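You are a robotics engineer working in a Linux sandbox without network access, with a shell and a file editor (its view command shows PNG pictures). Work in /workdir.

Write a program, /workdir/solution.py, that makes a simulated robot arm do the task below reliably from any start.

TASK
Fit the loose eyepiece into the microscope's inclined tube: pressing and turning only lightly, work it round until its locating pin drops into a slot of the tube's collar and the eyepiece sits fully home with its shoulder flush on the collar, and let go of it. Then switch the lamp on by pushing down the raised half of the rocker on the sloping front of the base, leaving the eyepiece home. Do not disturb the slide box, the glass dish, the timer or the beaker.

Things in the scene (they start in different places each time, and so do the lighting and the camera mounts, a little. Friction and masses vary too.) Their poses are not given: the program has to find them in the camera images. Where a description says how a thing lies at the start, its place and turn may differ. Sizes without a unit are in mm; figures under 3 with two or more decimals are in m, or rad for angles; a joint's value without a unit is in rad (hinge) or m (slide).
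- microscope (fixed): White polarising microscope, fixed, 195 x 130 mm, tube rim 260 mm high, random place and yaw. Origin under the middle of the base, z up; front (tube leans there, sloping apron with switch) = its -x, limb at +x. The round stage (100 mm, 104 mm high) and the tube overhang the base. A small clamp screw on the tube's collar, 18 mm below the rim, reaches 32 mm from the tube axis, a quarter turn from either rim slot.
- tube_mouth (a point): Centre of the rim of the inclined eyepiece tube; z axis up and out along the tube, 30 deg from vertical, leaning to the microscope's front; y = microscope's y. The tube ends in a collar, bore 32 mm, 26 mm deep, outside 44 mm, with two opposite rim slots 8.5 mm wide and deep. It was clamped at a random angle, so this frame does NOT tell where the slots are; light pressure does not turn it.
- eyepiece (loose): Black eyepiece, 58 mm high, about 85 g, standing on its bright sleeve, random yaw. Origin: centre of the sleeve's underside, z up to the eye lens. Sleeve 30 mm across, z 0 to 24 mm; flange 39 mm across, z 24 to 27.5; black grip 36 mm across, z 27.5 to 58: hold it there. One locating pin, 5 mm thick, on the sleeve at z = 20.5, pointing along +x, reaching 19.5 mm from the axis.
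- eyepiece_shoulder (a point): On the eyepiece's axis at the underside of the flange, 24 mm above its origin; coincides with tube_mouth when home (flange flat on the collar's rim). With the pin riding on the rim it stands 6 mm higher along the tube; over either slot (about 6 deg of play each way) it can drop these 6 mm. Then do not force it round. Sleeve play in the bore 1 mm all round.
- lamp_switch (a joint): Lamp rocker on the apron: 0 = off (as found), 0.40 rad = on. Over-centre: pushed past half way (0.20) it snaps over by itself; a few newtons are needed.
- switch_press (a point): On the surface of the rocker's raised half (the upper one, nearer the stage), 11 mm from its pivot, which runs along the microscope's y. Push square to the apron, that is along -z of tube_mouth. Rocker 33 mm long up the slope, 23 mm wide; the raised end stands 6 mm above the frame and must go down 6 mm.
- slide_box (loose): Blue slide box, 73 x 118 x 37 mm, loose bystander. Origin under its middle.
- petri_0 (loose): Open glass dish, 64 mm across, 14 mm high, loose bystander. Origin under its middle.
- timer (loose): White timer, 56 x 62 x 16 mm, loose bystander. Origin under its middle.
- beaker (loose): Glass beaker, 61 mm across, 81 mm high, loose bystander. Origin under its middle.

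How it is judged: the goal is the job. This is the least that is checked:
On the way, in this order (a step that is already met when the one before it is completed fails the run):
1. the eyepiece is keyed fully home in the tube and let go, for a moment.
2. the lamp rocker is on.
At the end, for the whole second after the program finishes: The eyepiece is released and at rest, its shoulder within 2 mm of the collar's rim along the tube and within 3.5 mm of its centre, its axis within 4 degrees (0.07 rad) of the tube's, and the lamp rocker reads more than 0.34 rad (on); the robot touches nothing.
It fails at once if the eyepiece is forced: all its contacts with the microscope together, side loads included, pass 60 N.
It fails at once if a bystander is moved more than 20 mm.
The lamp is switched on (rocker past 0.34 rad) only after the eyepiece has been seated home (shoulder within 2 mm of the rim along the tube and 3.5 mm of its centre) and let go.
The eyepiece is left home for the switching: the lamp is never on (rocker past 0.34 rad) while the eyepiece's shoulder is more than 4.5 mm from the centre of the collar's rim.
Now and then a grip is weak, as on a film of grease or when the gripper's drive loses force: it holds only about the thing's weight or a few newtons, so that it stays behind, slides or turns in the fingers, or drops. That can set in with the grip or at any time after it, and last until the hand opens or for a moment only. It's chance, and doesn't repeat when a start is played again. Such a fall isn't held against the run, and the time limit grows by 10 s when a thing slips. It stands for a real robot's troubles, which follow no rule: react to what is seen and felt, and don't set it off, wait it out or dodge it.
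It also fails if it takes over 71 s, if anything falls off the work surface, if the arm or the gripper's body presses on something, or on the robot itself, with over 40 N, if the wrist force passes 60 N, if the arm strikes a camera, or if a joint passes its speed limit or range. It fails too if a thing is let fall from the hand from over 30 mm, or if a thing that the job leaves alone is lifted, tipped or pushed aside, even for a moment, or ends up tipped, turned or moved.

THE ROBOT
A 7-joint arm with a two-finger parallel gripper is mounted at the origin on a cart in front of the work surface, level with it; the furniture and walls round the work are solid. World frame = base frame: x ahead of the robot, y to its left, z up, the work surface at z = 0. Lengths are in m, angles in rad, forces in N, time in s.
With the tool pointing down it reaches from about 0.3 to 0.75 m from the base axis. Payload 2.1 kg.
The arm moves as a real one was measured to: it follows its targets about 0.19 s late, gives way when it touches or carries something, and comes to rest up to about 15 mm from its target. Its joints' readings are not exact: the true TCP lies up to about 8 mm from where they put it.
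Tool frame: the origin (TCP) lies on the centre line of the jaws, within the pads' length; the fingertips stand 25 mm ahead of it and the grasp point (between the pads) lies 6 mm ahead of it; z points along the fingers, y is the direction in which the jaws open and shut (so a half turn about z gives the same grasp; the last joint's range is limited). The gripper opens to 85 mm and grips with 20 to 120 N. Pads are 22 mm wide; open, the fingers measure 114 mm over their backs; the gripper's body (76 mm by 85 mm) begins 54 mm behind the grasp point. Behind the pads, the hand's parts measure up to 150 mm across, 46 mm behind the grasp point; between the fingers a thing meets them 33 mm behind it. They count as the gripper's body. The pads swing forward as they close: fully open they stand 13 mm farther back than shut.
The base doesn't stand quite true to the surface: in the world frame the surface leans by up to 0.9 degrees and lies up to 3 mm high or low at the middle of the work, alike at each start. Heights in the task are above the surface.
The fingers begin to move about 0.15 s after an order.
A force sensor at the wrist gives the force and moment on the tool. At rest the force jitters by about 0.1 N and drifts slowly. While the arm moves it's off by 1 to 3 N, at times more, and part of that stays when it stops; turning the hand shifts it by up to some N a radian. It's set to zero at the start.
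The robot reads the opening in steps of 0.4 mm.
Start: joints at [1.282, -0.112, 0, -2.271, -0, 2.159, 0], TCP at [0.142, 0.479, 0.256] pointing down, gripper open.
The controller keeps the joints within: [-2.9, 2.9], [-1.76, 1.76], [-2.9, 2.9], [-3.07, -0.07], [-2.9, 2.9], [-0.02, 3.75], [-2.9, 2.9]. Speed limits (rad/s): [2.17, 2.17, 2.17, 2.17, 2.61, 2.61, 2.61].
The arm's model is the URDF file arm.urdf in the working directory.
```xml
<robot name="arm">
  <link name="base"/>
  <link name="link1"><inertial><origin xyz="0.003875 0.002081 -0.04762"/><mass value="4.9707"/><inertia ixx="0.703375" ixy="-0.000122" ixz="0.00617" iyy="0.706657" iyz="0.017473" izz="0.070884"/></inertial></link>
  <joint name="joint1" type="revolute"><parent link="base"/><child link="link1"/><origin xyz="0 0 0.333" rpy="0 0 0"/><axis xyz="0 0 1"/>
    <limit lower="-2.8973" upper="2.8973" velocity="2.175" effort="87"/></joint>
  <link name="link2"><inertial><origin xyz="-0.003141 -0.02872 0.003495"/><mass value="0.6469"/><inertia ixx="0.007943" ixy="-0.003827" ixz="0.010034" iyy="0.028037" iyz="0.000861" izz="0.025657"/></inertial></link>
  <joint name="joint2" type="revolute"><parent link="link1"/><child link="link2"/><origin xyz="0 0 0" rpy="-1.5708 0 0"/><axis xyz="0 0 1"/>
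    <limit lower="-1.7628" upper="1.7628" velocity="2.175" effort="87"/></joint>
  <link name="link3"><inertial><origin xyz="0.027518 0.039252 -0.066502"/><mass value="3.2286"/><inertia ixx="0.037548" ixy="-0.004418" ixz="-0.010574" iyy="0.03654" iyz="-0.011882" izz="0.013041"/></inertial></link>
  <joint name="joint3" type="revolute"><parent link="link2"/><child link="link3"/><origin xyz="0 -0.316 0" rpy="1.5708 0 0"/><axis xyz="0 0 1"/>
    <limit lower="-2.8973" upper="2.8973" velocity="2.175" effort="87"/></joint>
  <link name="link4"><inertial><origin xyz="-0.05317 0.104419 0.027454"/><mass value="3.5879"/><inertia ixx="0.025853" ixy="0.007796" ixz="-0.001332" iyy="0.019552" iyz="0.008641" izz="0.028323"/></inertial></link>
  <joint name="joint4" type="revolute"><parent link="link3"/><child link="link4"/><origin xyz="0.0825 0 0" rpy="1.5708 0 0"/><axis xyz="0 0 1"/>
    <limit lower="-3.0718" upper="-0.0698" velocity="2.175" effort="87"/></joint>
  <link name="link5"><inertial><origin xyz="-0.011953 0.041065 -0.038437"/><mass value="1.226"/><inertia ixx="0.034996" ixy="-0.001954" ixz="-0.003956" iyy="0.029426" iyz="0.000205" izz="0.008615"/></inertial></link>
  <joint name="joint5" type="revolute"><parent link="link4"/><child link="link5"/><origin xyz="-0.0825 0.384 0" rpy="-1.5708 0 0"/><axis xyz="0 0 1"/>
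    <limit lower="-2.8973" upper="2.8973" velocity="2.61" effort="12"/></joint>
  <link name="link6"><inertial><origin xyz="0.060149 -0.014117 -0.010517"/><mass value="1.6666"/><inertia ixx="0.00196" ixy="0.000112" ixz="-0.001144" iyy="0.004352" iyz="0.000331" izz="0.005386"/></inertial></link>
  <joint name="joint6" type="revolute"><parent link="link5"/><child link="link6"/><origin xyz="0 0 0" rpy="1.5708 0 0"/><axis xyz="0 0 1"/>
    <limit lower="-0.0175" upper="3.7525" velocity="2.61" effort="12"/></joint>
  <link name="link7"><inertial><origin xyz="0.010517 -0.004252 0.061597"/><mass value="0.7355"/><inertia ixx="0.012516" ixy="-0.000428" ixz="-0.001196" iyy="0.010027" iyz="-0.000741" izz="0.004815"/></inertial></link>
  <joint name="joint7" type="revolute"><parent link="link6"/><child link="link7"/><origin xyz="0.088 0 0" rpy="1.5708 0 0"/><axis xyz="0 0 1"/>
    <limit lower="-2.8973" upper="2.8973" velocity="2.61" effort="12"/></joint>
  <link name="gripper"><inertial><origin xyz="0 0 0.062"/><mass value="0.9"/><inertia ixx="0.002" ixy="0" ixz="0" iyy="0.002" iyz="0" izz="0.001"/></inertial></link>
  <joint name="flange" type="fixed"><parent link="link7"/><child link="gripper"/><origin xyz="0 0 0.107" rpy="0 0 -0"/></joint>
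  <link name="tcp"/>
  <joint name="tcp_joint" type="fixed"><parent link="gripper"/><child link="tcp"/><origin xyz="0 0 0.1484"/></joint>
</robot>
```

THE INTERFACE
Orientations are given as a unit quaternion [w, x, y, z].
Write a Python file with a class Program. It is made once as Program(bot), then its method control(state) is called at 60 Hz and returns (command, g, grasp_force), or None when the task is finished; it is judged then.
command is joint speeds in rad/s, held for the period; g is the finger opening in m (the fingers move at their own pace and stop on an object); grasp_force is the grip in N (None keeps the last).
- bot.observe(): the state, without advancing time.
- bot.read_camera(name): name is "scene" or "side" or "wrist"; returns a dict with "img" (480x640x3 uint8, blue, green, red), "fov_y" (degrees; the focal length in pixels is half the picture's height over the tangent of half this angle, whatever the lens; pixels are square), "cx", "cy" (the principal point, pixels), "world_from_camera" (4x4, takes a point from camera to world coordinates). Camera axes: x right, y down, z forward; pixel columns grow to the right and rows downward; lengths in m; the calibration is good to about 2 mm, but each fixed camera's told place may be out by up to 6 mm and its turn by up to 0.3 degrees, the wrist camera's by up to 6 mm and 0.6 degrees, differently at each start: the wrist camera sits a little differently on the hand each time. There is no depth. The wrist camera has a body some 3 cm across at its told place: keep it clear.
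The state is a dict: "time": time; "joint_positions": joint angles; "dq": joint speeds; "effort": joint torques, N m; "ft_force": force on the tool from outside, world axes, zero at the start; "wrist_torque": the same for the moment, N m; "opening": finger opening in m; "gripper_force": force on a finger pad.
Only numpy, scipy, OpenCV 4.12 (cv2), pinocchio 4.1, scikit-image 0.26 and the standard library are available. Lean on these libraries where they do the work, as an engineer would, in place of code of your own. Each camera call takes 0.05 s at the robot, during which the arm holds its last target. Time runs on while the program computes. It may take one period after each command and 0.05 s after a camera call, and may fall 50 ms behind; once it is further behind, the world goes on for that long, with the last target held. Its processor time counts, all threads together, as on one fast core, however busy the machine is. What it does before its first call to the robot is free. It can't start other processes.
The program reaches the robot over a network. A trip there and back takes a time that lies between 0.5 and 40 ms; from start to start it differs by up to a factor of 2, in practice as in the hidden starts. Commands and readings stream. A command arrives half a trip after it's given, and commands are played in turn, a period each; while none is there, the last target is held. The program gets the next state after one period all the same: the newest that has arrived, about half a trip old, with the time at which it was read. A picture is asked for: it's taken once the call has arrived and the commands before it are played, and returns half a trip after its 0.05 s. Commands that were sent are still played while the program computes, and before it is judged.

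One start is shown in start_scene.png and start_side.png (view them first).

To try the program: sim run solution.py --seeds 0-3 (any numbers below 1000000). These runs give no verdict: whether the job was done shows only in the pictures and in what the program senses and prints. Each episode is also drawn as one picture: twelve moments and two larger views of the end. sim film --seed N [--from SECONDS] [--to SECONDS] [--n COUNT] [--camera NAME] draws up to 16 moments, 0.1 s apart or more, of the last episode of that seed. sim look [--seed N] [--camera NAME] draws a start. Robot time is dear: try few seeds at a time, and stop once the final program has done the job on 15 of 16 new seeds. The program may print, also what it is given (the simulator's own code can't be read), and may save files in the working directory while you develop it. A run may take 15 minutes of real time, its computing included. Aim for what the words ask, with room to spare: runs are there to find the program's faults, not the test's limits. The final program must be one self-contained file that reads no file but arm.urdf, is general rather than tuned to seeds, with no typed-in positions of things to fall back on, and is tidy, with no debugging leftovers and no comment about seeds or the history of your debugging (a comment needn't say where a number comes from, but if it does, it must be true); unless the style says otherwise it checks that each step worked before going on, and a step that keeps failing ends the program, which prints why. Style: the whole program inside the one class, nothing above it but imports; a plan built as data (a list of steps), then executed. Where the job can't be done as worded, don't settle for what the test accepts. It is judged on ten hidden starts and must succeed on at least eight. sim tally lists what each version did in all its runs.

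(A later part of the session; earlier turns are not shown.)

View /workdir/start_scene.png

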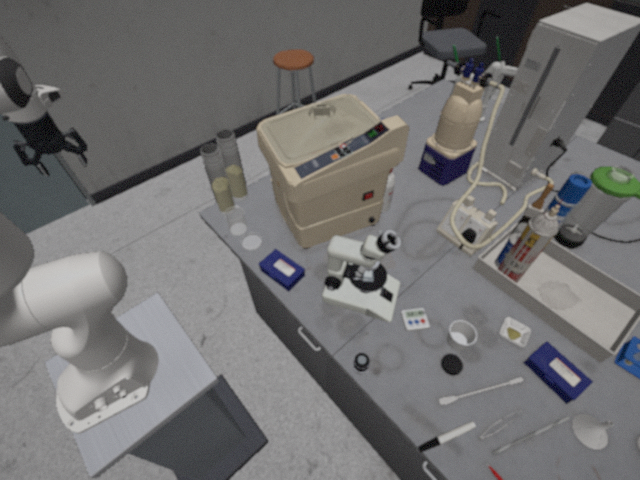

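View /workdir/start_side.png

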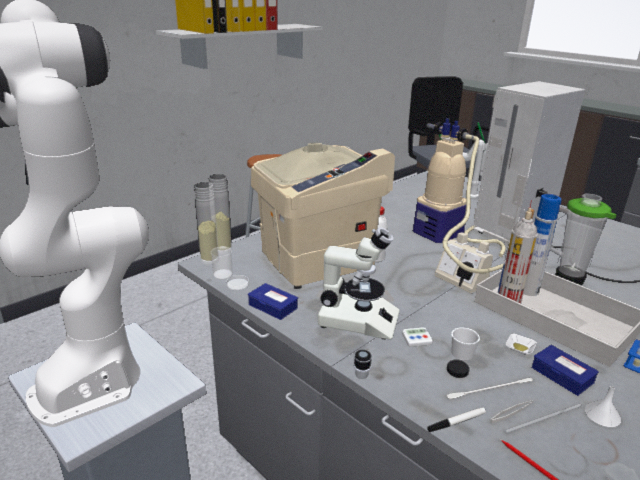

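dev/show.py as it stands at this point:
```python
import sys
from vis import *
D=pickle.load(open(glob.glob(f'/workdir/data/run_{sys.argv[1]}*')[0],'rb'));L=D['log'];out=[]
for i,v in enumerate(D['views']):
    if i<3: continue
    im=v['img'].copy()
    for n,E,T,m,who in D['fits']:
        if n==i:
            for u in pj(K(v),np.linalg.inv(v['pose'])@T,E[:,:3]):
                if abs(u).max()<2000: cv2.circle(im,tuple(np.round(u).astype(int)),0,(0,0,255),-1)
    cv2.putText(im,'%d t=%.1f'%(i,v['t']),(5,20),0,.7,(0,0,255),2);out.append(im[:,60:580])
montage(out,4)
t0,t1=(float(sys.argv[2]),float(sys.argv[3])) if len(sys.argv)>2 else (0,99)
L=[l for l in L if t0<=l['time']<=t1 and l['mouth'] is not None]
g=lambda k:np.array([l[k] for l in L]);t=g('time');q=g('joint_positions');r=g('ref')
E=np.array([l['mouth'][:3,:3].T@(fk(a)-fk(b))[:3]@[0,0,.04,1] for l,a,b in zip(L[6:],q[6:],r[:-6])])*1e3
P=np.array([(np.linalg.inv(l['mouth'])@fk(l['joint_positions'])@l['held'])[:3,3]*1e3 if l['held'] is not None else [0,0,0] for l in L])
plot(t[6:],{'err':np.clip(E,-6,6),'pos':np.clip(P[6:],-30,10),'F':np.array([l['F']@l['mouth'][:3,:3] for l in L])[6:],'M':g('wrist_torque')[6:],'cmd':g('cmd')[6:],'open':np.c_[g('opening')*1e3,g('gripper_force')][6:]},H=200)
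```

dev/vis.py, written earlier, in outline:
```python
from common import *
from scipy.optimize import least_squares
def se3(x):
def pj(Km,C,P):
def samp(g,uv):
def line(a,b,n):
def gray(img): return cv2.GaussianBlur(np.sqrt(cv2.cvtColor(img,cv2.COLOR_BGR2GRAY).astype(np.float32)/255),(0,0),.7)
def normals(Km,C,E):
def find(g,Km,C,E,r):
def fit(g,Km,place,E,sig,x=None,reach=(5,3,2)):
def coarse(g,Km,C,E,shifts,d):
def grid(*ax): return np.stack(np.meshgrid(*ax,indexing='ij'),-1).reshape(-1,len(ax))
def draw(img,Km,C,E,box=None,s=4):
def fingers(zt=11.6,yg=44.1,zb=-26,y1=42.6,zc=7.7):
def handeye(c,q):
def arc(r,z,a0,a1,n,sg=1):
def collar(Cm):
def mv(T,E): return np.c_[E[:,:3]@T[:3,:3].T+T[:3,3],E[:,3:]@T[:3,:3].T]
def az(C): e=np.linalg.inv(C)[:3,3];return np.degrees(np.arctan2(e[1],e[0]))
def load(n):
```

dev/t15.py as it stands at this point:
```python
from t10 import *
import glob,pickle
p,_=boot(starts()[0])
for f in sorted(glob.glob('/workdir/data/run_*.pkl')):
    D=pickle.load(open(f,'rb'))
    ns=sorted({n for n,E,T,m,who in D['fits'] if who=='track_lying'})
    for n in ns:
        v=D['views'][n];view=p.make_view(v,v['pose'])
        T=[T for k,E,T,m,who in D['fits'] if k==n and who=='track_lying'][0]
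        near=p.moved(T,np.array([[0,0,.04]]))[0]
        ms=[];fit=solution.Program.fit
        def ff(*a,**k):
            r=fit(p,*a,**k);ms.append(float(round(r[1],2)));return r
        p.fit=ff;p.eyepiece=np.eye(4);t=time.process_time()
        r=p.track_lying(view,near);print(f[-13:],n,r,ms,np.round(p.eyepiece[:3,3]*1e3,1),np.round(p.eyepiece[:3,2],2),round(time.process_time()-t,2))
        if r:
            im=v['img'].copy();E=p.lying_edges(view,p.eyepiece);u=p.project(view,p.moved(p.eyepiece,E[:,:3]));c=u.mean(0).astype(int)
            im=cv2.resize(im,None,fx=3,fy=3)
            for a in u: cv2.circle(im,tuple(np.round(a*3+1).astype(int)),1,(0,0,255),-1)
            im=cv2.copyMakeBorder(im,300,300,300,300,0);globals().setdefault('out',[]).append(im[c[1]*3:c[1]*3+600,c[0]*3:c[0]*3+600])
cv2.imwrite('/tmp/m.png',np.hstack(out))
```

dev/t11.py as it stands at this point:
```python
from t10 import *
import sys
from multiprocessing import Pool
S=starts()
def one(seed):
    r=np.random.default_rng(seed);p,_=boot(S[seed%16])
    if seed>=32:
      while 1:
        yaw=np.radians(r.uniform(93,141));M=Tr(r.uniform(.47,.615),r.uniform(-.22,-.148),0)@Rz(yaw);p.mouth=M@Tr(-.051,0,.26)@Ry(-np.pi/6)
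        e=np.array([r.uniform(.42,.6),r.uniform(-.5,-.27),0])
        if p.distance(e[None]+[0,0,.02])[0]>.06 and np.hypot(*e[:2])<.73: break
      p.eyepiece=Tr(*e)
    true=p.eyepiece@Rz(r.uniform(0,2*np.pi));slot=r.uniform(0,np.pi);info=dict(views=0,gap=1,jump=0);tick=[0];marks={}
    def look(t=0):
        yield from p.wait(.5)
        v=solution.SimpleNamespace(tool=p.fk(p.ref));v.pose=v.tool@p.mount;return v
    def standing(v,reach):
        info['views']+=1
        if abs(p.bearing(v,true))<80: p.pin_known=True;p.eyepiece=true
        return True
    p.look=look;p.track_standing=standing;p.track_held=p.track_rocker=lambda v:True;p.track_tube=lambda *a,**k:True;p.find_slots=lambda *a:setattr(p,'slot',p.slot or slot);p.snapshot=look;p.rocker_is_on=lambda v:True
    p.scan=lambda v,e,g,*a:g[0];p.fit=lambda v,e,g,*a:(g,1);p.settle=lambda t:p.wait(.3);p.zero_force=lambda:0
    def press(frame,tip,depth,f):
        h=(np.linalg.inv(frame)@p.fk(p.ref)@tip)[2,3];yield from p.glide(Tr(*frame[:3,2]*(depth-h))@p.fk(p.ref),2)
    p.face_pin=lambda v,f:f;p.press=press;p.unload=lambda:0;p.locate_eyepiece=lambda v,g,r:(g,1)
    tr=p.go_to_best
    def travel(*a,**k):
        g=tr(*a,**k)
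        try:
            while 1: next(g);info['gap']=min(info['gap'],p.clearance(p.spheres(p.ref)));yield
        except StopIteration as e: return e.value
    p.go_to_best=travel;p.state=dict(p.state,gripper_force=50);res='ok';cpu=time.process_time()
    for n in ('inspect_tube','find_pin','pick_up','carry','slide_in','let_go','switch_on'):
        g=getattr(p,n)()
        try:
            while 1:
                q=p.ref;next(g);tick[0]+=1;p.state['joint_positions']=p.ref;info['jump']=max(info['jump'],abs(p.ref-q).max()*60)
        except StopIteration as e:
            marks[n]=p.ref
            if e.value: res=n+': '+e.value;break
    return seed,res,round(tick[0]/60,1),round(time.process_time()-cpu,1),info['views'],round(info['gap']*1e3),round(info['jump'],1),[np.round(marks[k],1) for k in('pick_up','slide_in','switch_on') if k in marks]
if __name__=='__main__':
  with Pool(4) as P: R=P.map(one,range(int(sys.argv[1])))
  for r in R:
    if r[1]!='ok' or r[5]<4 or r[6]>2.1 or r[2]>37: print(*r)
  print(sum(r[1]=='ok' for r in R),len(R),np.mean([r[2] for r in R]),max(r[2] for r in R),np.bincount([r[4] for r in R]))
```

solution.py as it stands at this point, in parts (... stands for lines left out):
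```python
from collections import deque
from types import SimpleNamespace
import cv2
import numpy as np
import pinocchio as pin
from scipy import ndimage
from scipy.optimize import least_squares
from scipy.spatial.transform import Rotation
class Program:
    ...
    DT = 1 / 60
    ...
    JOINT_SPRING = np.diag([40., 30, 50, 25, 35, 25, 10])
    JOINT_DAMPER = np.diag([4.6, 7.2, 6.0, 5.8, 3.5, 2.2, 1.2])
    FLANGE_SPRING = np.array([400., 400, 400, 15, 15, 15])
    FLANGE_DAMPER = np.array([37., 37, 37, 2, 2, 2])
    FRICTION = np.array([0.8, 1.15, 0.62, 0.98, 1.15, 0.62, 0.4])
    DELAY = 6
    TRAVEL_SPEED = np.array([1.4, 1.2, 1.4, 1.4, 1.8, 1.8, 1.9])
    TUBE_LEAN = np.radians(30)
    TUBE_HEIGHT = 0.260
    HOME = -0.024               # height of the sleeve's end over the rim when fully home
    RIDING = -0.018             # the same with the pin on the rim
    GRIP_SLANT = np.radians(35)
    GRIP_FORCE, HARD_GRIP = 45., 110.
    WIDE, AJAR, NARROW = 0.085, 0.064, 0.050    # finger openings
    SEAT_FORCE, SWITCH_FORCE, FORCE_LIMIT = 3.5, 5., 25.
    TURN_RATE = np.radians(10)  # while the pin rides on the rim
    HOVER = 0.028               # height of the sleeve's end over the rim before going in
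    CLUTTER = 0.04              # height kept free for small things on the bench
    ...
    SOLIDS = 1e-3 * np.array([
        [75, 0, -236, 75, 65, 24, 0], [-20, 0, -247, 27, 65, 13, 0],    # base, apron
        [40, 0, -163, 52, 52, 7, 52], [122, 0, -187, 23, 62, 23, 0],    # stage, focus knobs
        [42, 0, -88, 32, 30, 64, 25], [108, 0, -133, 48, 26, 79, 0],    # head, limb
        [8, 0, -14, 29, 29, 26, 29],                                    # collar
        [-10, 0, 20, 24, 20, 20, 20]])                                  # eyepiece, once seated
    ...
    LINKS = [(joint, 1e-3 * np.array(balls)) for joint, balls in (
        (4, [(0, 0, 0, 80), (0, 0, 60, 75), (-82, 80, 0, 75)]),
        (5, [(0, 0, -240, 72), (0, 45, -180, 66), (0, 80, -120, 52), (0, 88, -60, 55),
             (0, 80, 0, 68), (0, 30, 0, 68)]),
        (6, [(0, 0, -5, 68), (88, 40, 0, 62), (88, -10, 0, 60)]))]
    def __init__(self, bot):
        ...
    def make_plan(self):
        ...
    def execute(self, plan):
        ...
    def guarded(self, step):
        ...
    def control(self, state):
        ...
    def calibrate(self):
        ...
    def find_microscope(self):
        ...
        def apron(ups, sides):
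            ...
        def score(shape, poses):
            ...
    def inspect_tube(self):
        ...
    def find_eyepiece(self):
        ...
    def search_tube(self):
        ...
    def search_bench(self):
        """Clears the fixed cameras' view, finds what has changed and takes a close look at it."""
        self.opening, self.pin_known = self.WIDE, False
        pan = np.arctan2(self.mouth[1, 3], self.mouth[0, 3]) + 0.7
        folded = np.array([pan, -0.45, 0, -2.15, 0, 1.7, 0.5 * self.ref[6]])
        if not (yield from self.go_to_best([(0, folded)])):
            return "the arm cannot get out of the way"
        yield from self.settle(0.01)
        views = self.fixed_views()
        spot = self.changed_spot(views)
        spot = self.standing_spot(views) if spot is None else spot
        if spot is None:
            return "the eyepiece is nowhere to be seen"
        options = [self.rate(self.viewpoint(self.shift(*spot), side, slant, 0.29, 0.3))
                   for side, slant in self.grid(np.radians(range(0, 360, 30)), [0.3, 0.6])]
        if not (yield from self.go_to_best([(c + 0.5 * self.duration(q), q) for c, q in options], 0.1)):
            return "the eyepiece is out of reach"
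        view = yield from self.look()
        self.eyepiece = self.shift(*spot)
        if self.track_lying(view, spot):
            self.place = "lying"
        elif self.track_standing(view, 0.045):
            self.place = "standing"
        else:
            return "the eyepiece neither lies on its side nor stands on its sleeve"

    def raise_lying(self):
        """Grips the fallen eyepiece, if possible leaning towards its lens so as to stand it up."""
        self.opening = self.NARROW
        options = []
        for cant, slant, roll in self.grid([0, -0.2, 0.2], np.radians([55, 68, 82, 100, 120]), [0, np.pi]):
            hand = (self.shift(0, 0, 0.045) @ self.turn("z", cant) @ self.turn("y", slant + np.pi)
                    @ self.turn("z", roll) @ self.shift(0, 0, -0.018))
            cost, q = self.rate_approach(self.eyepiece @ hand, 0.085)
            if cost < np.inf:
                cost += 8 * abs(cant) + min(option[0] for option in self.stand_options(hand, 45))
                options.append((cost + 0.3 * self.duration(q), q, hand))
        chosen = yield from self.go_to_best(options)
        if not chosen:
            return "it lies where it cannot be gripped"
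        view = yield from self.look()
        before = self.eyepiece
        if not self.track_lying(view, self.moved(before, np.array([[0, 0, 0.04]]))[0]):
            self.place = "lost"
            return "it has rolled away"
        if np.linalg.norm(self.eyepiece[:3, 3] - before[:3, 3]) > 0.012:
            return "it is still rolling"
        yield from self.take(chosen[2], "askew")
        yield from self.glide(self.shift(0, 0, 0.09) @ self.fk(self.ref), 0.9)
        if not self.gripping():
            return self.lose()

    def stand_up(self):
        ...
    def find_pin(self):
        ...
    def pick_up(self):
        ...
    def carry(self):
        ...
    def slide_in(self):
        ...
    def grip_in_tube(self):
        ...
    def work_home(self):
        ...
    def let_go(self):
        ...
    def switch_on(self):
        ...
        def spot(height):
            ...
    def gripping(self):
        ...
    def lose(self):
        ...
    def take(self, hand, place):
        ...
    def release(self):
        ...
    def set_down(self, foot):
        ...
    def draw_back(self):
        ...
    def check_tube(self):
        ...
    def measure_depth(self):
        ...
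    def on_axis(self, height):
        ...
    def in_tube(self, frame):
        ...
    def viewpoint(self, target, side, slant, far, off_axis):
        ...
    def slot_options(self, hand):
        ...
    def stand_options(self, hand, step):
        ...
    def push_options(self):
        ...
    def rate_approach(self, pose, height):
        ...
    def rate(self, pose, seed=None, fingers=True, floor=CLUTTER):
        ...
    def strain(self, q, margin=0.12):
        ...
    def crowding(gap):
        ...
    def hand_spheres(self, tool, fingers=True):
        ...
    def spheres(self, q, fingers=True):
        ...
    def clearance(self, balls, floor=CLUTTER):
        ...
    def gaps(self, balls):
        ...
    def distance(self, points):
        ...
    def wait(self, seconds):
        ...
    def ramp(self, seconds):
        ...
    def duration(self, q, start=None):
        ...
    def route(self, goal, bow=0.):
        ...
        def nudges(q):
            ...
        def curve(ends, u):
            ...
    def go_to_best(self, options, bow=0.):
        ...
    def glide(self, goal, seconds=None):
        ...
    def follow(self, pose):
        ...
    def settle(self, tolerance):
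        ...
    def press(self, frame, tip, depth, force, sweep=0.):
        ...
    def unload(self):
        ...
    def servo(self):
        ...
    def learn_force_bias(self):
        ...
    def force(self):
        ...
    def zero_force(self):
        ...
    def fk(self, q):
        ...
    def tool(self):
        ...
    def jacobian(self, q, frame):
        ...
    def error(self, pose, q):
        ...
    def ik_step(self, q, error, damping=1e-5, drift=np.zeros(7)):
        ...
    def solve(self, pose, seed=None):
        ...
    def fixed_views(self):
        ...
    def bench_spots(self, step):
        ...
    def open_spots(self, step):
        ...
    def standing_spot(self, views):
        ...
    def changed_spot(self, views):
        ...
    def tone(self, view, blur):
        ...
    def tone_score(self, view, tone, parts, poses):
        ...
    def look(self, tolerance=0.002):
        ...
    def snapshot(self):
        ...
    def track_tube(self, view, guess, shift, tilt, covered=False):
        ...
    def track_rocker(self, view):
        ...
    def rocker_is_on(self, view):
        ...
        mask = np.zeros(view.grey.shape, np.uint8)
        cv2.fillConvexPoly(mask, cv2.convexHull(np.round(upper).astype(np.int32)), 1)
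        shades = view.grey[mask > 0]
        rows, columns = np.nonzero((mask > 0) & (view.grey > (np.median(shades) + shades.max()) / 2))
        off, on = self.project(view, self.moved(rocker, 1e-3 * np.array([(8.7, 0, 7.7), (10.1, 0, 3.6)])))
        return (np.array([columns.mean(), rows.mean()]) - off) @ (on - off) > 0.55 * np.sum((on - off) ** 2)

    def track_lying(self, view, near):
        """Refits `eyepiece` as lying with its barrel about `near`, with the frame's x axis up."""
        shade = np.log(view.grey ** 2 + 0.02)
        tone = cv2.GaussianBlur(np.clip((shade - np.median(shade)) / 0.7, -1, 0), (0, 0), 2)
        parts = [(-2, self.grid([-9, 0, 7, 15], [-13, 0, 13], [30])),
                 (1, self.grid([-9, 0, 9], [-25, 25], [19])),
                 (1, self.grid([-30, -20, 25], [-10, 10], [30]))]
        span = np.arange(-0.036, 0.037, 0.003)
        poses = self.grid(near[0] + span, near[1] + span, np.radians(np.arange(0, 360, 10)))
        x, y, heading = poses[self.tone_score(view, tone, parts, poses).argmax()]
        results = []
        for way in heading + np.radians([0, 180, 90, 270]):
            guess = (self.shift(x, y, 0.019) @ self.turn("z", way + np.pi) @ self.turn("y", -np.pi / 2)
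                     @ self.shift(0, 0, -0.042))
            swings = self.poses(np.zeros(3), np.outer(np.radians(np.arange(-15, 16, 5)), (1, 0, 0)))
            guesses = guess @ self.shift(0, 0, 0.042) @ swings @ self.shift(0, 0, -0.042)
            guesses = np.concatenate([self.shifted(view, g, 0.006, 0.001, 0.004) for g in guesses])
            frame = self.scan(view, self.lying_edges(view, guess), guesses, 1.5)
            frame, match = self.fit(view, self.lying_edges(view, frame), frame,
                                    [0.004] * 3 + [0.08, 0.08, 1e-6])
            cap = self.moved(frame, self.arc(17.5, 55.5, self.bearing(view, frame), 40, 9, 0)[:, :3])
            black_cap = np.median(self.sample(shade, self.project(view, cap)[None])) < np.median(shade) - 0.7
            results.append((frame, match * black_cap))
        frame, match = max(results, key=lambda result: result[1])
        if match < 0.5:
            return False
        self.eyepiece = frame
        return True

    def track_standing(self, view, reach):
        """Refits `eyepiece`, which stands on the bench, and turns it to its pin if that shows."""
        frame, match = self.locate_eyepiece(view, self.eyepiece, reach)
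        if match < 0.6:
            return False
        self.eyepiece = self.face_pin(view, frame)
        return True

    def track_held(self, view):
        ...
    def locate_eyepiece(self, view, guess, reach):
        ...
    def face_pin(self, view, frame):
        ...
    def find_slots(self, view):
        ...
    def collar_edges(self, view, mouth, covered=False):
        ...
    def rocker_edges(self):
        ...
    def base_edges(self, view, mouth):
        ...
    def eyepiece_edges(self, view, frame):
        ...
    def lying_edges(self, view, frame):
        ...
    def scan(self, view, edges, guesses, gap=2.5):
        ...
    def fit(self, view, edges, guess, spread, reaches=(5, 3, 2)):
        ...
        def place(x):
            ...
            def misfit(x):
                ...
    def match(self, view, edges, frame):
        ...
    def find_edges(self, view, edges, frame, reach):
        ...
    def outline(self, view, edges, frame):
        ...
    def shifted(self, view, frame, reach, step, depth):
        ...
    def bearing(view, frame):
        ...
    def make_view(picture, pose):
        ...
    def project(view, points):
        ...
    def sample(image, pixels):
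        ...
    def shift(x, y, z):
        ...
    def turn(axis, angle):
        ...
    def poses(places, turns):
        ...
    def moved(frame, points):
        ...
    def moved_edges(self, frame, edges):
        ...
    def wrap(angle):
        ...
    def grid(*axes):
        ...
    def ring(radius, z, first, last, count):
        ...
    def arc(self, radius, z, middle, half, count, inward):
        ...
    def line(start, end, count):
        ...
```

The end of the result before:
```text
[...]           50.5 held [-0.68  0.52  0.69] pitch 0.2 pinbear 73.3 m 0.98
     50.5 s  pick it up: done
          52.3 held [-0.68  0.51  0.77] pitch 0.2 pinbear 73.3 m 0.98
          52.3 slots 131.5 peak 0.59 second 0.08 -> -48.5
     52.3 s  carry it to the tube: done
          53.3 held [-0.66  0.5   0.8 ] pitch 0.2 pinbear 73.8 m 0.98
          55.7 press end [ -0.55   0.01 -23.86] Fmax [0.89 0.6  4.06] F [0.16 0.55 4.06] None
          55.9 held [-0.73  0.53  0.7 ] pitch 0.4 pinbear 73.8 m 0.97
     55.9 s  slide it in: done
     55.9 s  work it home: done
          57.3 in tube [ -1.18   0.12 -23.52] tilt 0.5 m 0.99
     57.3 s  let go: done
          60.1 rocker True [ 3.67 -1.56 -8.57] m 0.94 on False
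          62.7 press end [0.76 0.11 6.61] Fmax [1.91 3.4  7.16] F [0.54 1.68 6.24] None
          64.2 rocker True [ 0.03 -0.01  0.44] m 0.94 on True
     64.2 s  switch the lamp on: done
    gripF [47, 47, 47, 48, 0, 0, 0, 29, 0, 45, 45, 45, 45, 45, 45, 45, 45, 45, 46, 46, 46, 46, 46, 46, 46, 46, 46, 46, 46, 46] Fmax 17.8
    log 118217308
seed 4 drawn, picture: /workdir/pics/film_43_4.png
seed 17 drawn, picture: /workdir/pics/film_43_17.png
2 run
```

```bash
cd /workdir; python3 dev/show.py 118217308 29 34; sim film --seed 4 --from 8 --to 10.5 --n 12 --camera side
```

View /tmp/m.png

View /workdir/pics/film_43_4.png

```text
picture: /workdir/pics/part_4_4.png
```

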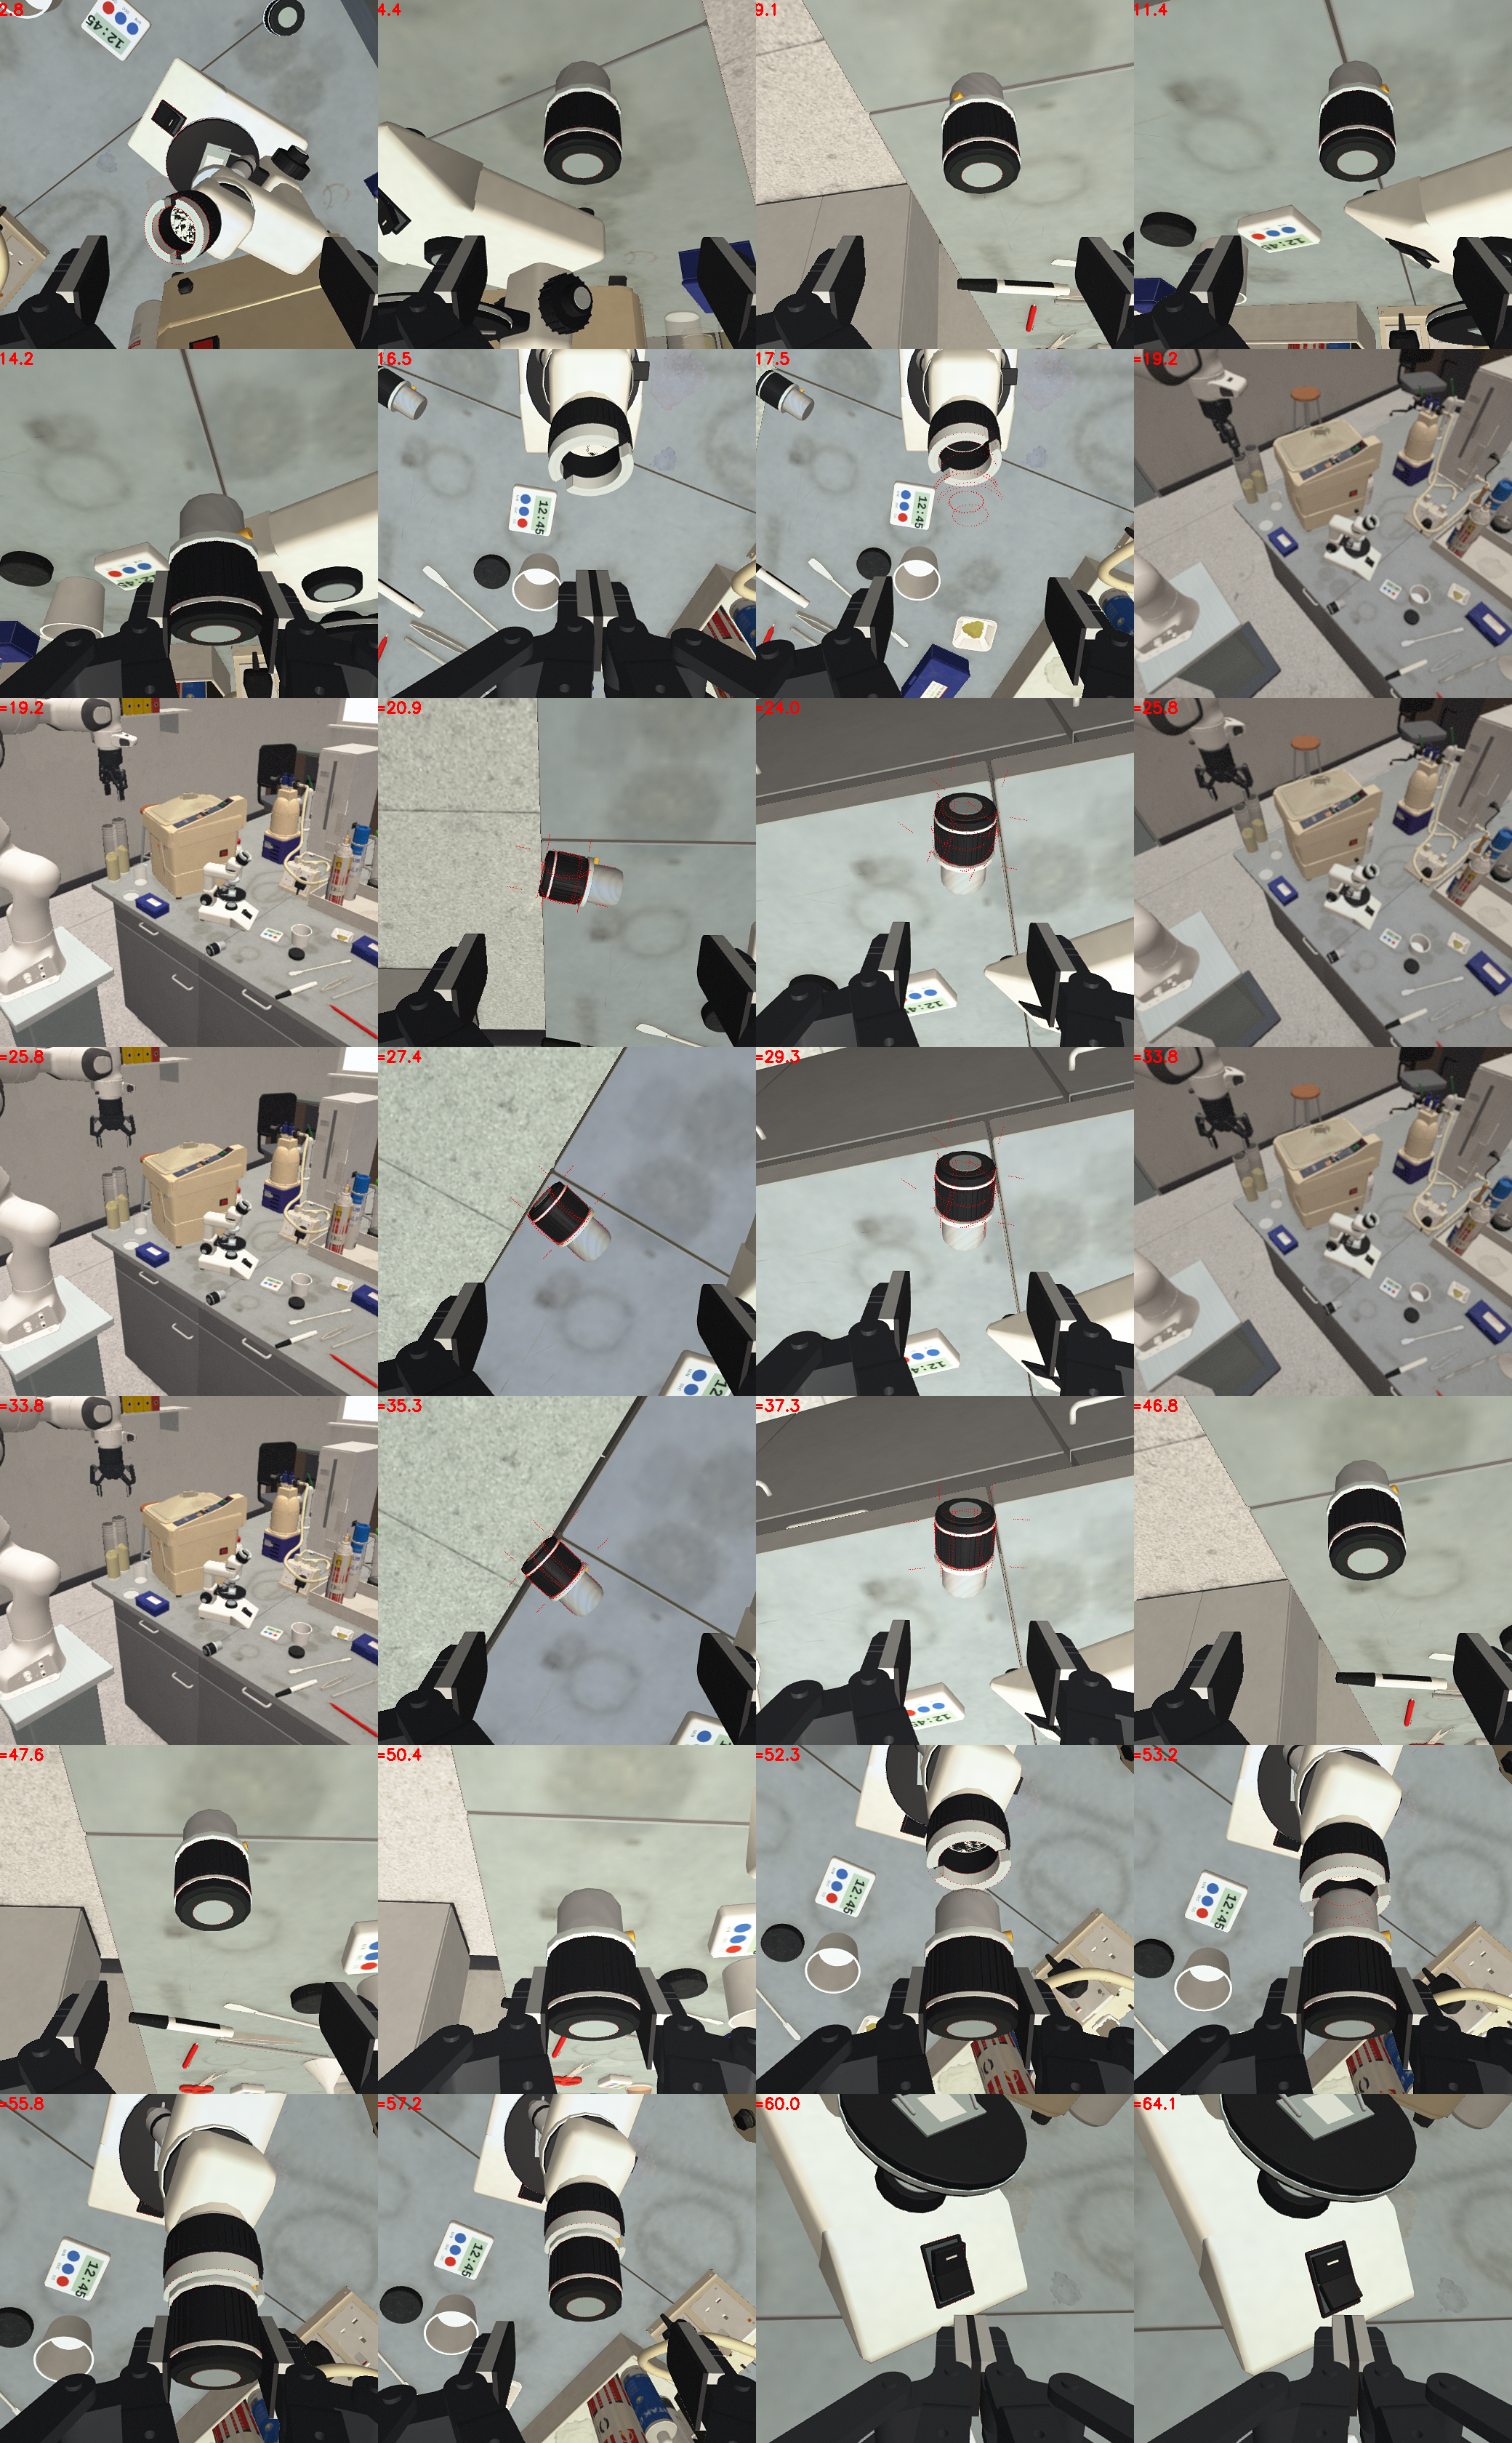

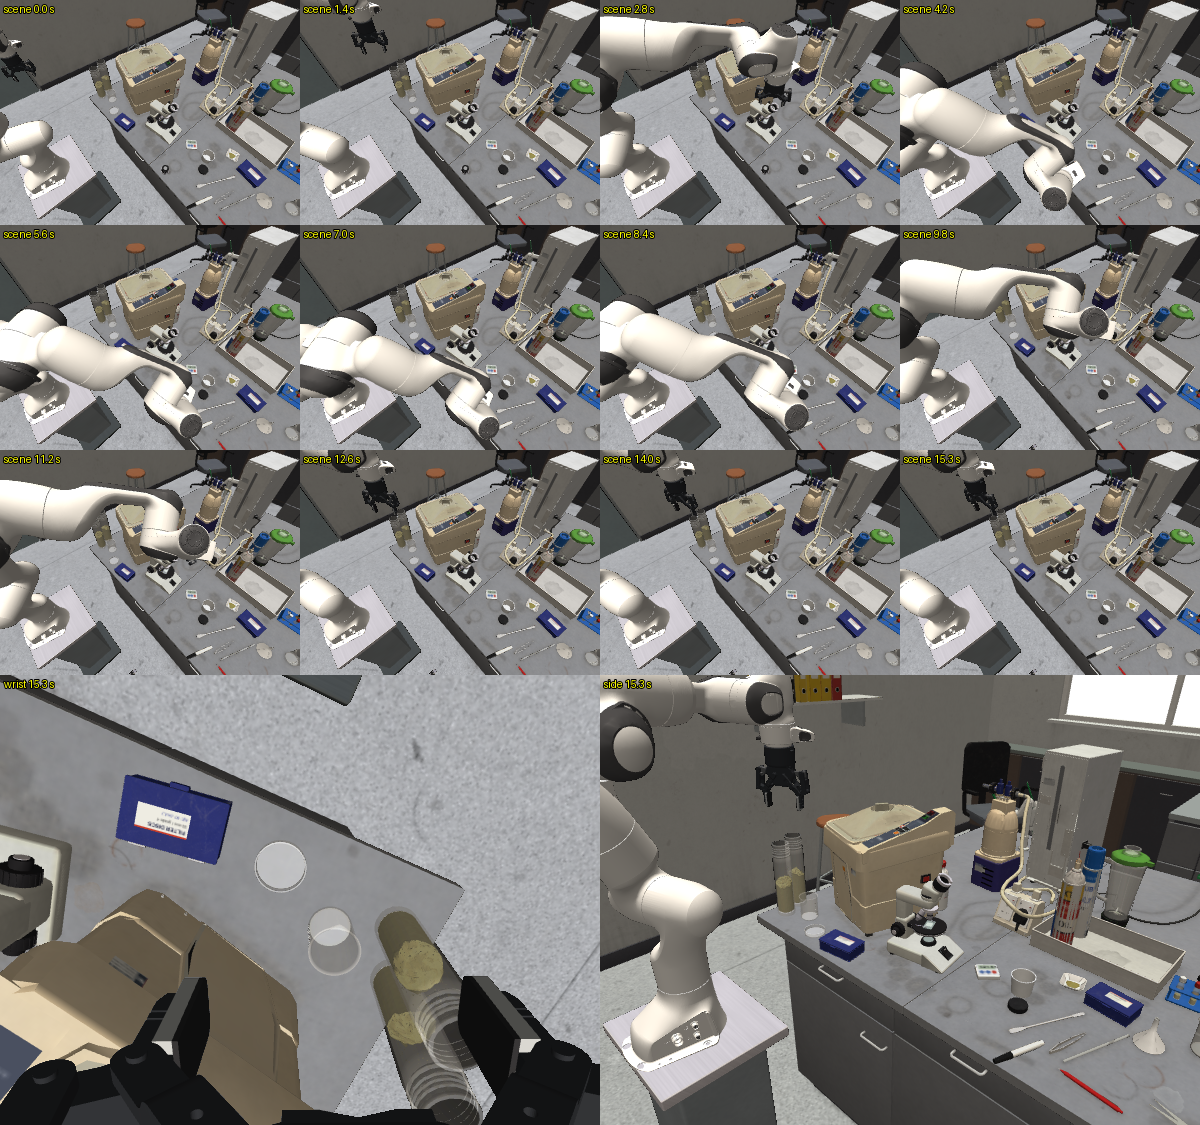

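```bash
cd /workdir/dev; python3 - <<'E'
from vis import *
D=pickle.load(open('/workdir/data/run_118217308.pkl','rb'))
for l in D['log'][::5]:
    if 30.2<l['time']<32.4 or 38.4<l['time']<39.8:
        T=fk(l['joint_positions']);print('%.2f'%l['time'],np.round(T[:3,3]*1e3,1),np.round(T[:3,2],2),np.round(l['F'],1),round(l['opening']*1e3,1),round(l['gripper_force'],1))
E
```

```text
30.24 [ 398.  -326.9   78.4] [ 0.35 -0.08 -0.93] [-0.6 -0.3  1.4] 49.9 0.0
30.32 [ 398.8 -326.6   64.9] [ 0.35 -0.08 -0.93] [ 0.3  0.5 -0.6] 49.9 0.0
30.41 [ 399.3 -326.7   53.2] [ 0.35 -0.08 -0.93] [0.  0.3 0.1] 49.9 0.0
30.49 [ 399.5 -327.1   44.6] [ 0.35 -0.08 -0.93] [-0.3  0.4 -0.6] 49.9 0.0
30.57 [ 399.5 -327.4   39.5] [ 0.36 -0.08 -0.93] [ 0.3  0.  -0.3] 49.9 0.0
30.66 [ 399.4 -327.7   37.7] [ 0.36 -0.09 -0.93] [-0.1  0.1 -0. ] 49.9 0.0
30.74 [ 399.4 -327.8   37.7] [ 0.36 -0.09 -0.93] [-0.3  0.1  0.3] 49.9 0.0
30.82 [ 399.5 -327.5   37.7] [ 0.36 -0.09 -0.93] [ 0.2 -0.1  0.3] 49.9 0.0
30.91 [ 399.4 -327.4   37.6] [ 0.36 -0.09 -0.93] [-0.1  0.  -0. ] 49.9 0.0
30.99 [ 399.3 -327.4   37.6] [ 0.36 -0.09 -0.93] [ 0.1 -0.2  0.1] 49.9 0.0
31.07 [ 399.3 -327.4   37.6] [ 0.36 -0.09 -0.93] [ 0.3 -0.2 -0.1] 43.1 0.0
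31.16 [ 399.4 -327.6   37.8] [ 0.36 -0.09 -0.93] [ 0.3 -0.1  0.7] 34.3 45.3
31.24 [ 399.4 -327.7   37.9] [ 0.36 -0.09 -0.93] [-0.1 -0.2  1.1] 34.3 45.4
31.32 [ 399.4 -327.7   37.9] [ 0.36 -0.09 -0.93] [-0.2 -0.1  1. ] 34.3 45.1
31.41 [ 399.4 -327.7   37.9] [ 0.36 -0.09 -0.93] [-0.2 -0.   1. ] 34.3 45.1
31.49 [ 399.4 -327.6   37.8] [ 0.36 -0.09 -0.93] [ 0.1 -0.3  0.3] 34.7 31.4
31.57 [ 399.3 -327.6   38. ] [ 0.36 -0.09 -0.93] [ 0.1 -0.1 -0.9] 34.7 29.2
31.66 [ 398.8 -327.2   39.8] [ 0.35 -0.09 -0.93] [-0.1 -0.3 -1.6] 34.7 28.3
31.74 [ 398.3 -327.2   46.1] [ 0.35 -0.09 -0.93] [-0.8 -0.6 -1.6] 34.7 22.3
31.82 [ 398.8 -327.7   57.9] [ 0.35 -0.09 -0.93] [-0.9 -0.7 -0.1] 27.5 0.0
31.91 [ 399.7 -328.    73.5] [ 0.35 -0.09 -0.93] [ 0.5 -0.4 -0.5] 14.4 0.0
31.99 [ 400.1 -327.9   90. ] [ 0.36 -0.09 -0.93] [-0.   0.   0.8] 1.2 0.0
32.08 [ 400.1 -327.8  105.1] [ 0.36 -0.09 -0.93] [0.  0.1 1.9] 0.0 0.0
32.16 [ 399.7 -327.7  116.9] [ 0.36 -0.09 -0.93] [0.1 0.  1.1] 0.0 0.0
32.24 [ 399.1 -327.7  124.3] [ 0.36 -0.09 -0.93] [ 0.4 -0.   1.4] 0.0 0.0
32.33 [ 398.6 -327.6  127.1] [ 0.36 -0.09 -0.93] [0.1 0.1 0.8] 0.0 0.0
38.43 [ 381.6 -324.4   48.2] [ 0.34 -0.08 -0.94] [-0.3  0.7 -1. ] 49.9 0.0
38.52 [ 381.5 -324.6   44. ] [ 0.34 -0.08 -0.94] [-0.2  0.3 -0.6] 49.9 0.0
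38.60 [ 381.4 -324.7   42.9] [ 0.34 -0.08 -0.94] [-0.1  0.3 -0.2] 49.9 0.0
38.68 [ 381.4 -324.8   43. ] [ 0.34 -0.08 -0.94] [-0.   0.5  0.3] 49.9 0.0
38.77 [ 381.2 -324.8   42.9] [ 0.34 -0.08 -0.94] [-0.   0.4  0.2] 49.9 0.0
38.85 [ 381.2 -324.7   42.8] [ 0.34 -0.08 -0.94] [-0.1  0.4  0.4] 49.9 0.0
38.93 [ 381.2 -324.7   42.8] [ 0.34 -0.08 -0.94] [-0.3  0.5  0.4] 49.9 0.0
39.02 [ 381.2 -324.7   42.8] [ 0.34 -0.08 -0.94] [-0.   0.4  0.2] 40.3 0.0
39.10 [ 381.3 -325.    43.1] [ 0.34 -0.08 -0.94] [0.2 0.7 2.9] 33.5 44.5
39.18 [ 381.4 -324.9   43.1] [ 0.34 -0.08 -0.94] [-0.4  0.6  2.7] 33.5 44.5
39.27 [ 381.4 -324.9   43.1] [ 0.34 -0.08 -0.94] [-0.3  0.6  2.6] 33.5 44.5
39.35 [ 381.4 -324.9   43.1] [ 0.34 -0.08 -0.94] [-0.3  0.6  2.5] 33.5 44.5
39.43 [ 381.4 -324.9   43.1] [ 0.34 -0.08 -0.94] [-0.3  0.6  2.7] 33.5 44.5
39.52 [ 381.3 -324.9   43.7] [ 0.34 -0.08 -0.94] [ 0.4  0.6 -1.2] 33.5 44.8
39.60 [ 380.6 -324.4   46.2] [ 0.34 -0.08 -0.94] [-0.1  0.1 -2.8] 33.5 44.8
39.68 [ 380.  -324.2   53.1] [ 0.34 -0.08 -0.94] [-0.8 -0.  -2.5] 33.5 44.8
39.77 [ 380.  -324.3   64.9] [ 0.34 -0.08 -0.94] [ 1.   1.3 -1.4] 33.5 44.8
```

```bash
cd /workdir/dev; python3 - <<'E'
exec(open('/workdir/dev/ed.py').read())
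sect('    def track_lying','    def track_standing','''    def lying_guesses(self, view, near):
        """Frames, x axis up, of an eyepiece lying four ways on the black patch about `near`."""
        parts = [(-2, self.grid([-9, 0, 7, 15], [-13, 0, 13], [30])),
                 (1, self.grid([-9, 0, 9], [-25, 25], [19])),
                 (1, self.grid([-30, -20, 25], [-10, 10], [30]))]
        span = np.arange(-0.036, 0.037, 0.003)
        poses = self.grid(near[0] + span, near[1] + span, np.radians(np.arange(0, 360, 10)))
        x, y, heading = poses[self.tone_score(view, self.blackness(view), parts, poses).argmax()]
        return [self.shift(x, y, 0.019) @ self.turn("z", way) @ self.turn("y", -np.pi / 2) @ self.shift(0, 0, -0.042)
                for way in heading + np.radians([0, 90, 180, 270])]

    def track_lying(self, view, guesses):
        """Refits `eyepiece` from the best of the guesses. Its lens end must be the black one."""
        results = []
        swings = self.poses(np.zeros(3), np.outer(np.radians(np.arange(-15, 16, 5)), (1, 0, 0)))
        for guess in guesses:
            swung = guess @ self.shift(0, 0, 0.042) @ swings @ self.shift(0, 0, -0.042)
            near = np.concatenate([self.shifted(view, frame, 0.006, 0.001, 0.004) for frame in swung])
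            frame = self.scan(view, self.lying_edges(view, guess), near, 1.5)
            frame, match = self.fit(view, self.lying_edges(view, frame), frame, [0.003] * 3 + [0.08, 0.08, 1e-6])
            cap = self.moved(frame, 1e-3 * self.ring(17.5, 55.5, *self.bearing(view, frame) + np.array([-40, 40]), 9))
            black = np.median(self.sample(self.blackness(view), self.project(view, cap)[None])) < -0.7
            results.append((frame, match * black))
        frame, match = max(results, key=lambda result: result[1])
        if match < 0.5:
            return False
        self.eyepiece = frame
        return True

    @staticmethod
    def blackness(view):
        """From 0 for the picture's middle grey and lighter to -1 for black."""
        shade = np.log(view.grey ** 2 + 0.02)
        return np.clip((shade - np.median(shade)) / 0.7, -1, 0)

''')
rep('if self.track_lying(view, spot):','if self.track_lying(view, self.lying_guesses(view, spot)):')
rep('''        if not self.track_lying(view, self.moved(before, np.array([[0, 0, 0.04]]))[0]):
            self.place = "lost"
            return "it has rolled away"
        if np.linalg.norm(self.eyepiece[:3, 3] - before[:3, 3]) > 0.012:
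            return "it is still rolling"
''','''        if not self.track_lying(view, [self.eyepiece]):
            self.place = "lost"
            return "it has rolled away"
''')
rep('''        before = self.eyepiece
''','')
rep('@ self.turn("z", roll) @ self.shift(0, 0, -0.018))','@ self.turn("z", roll) @ self.shift(0, 0, -0.013))')
save()
s=open('t15.py').read()
s=s.replace("r=p.track_lying(view,near)","r=p.track_lying(view,p.lying_guesses(view,near))").replace("    for n in ns:\n","    prev=None\n    for n in ns:\n").replace("        if r:\n","        e=p.eyepiece\n        if prev is not None: ms=[];print('      from prev',p.track_lying(view,[prev]),ms,np.round(p.eyepiece[:3,3]*1e3,1))\n        if r: prev=p.eyepiece=e\n        if r:\n")
open('t15.py','w').write(s)
s=open('hooks.txt').read()
s=s.replace("s.say('lying',r,near*1e3,","s.say('lying',r,")
open('hooks.txt','w').write(s)
E
python3 t15.py
```

```text
118217308.pkl 12 True [0.82, 0.35, 0.31, 0.35] [ 449.4 -340.4   23.5] [-0.97  0.23 -0.02] 0.72
118217308.pkl 13 False [0.33, 0.18, 0.25, 0.18] [0. 0. 0.] [0. 0. 1.] 0.74
      from prev True [0.88] [ 445.1 -337.5   24.4]
118217308.pkl 16 True [0.36, 0.56, 0.42, 1.0] [ 446.7 -341.4   22.6] [-0.97  0.24  0.02] 0.69
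      from prev True [1.0] [ 446.5 -341.    24. ]
118217308.pkl 17 True [0.6, 0.31, 0.9, 0.27] [ 445.3 -337.9   23.9] [-0.97  0.22  0.04] 0.69
      from prev True [0.9] [ 445.1 -337.8   24. ]
118217308.pkl 20 True [0.35, 0.57, 0.38, 0.99] [ 431.9 -339.8   24.5] [-0.97  0.25  0.  ] 0.71
      from prev False [0.29] [ 431.9 -339.8   24.5]
118217308.pkl 21 True [0.34, 0.34, 0.66, 0.26] [ 435.3 -335.8   20.9] [-0.98  0.21 -0.01] 0.79
      from prev True [0.83] [ 429.8 -336.7   25.3]
226443643.pkl 11 True [0.18, 0.84, 0.19, 0.49] [ 471.4 -309.6   22.3] [ 0.41  0.91 -0.03] 0.77
235481922.pkl 11 True [0.65, 0.23, 0.79, 0.2] [ 518.7 -412.1   24.3] [ 0.86 -0.51 -0.02] 0.8
235481922.pkl 12 True [0.72, 0.24, 0.64, 0.19] [ 520.9 -410.7   21. ] [ 0.85 -0.53 -0.03] 0.74
      from prev True [0.59] [ 517.  -409.4   25.1]
235481922.pkl 13 True [0.25, 0.74, 0.22, 0.43] [ 519.9 -414.1   19.9] [ 0.86 -0.5  -0.02] 0.7
      from prev True [0.72] [ 516.8 -412.9   26.5]
235481922.pkl 14 True [0.72, 0.18, 0.66, 0.18] [ 521.8 -411.3   19.8] [ 0.85 -0.53 -0.02] 0.71
      from prev True [0.6] [ 516.9 -409.7   25.2]
235481922.pkl 18 False [0.12, 0.18, 0.2, 0.16] [0. 0. 0.] [0. 0. 1.] 0.76
      from prev False [0.0] [0. 0. 0.]
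235481922.pkl 21 False [0.14, 0.18, 0.2, 0.18] [0. 0. 0.] [0. 0. 1.] 0.82
      from prev False [0.0] [0. 0. 0.]
235481922.pkl 24 False [0.22, 0.17, 0.15, 0.2] [0. 0. 0.] [0. 0. 1.] 0.74
      from prev False [0.0] [0. 0. 0.]
```

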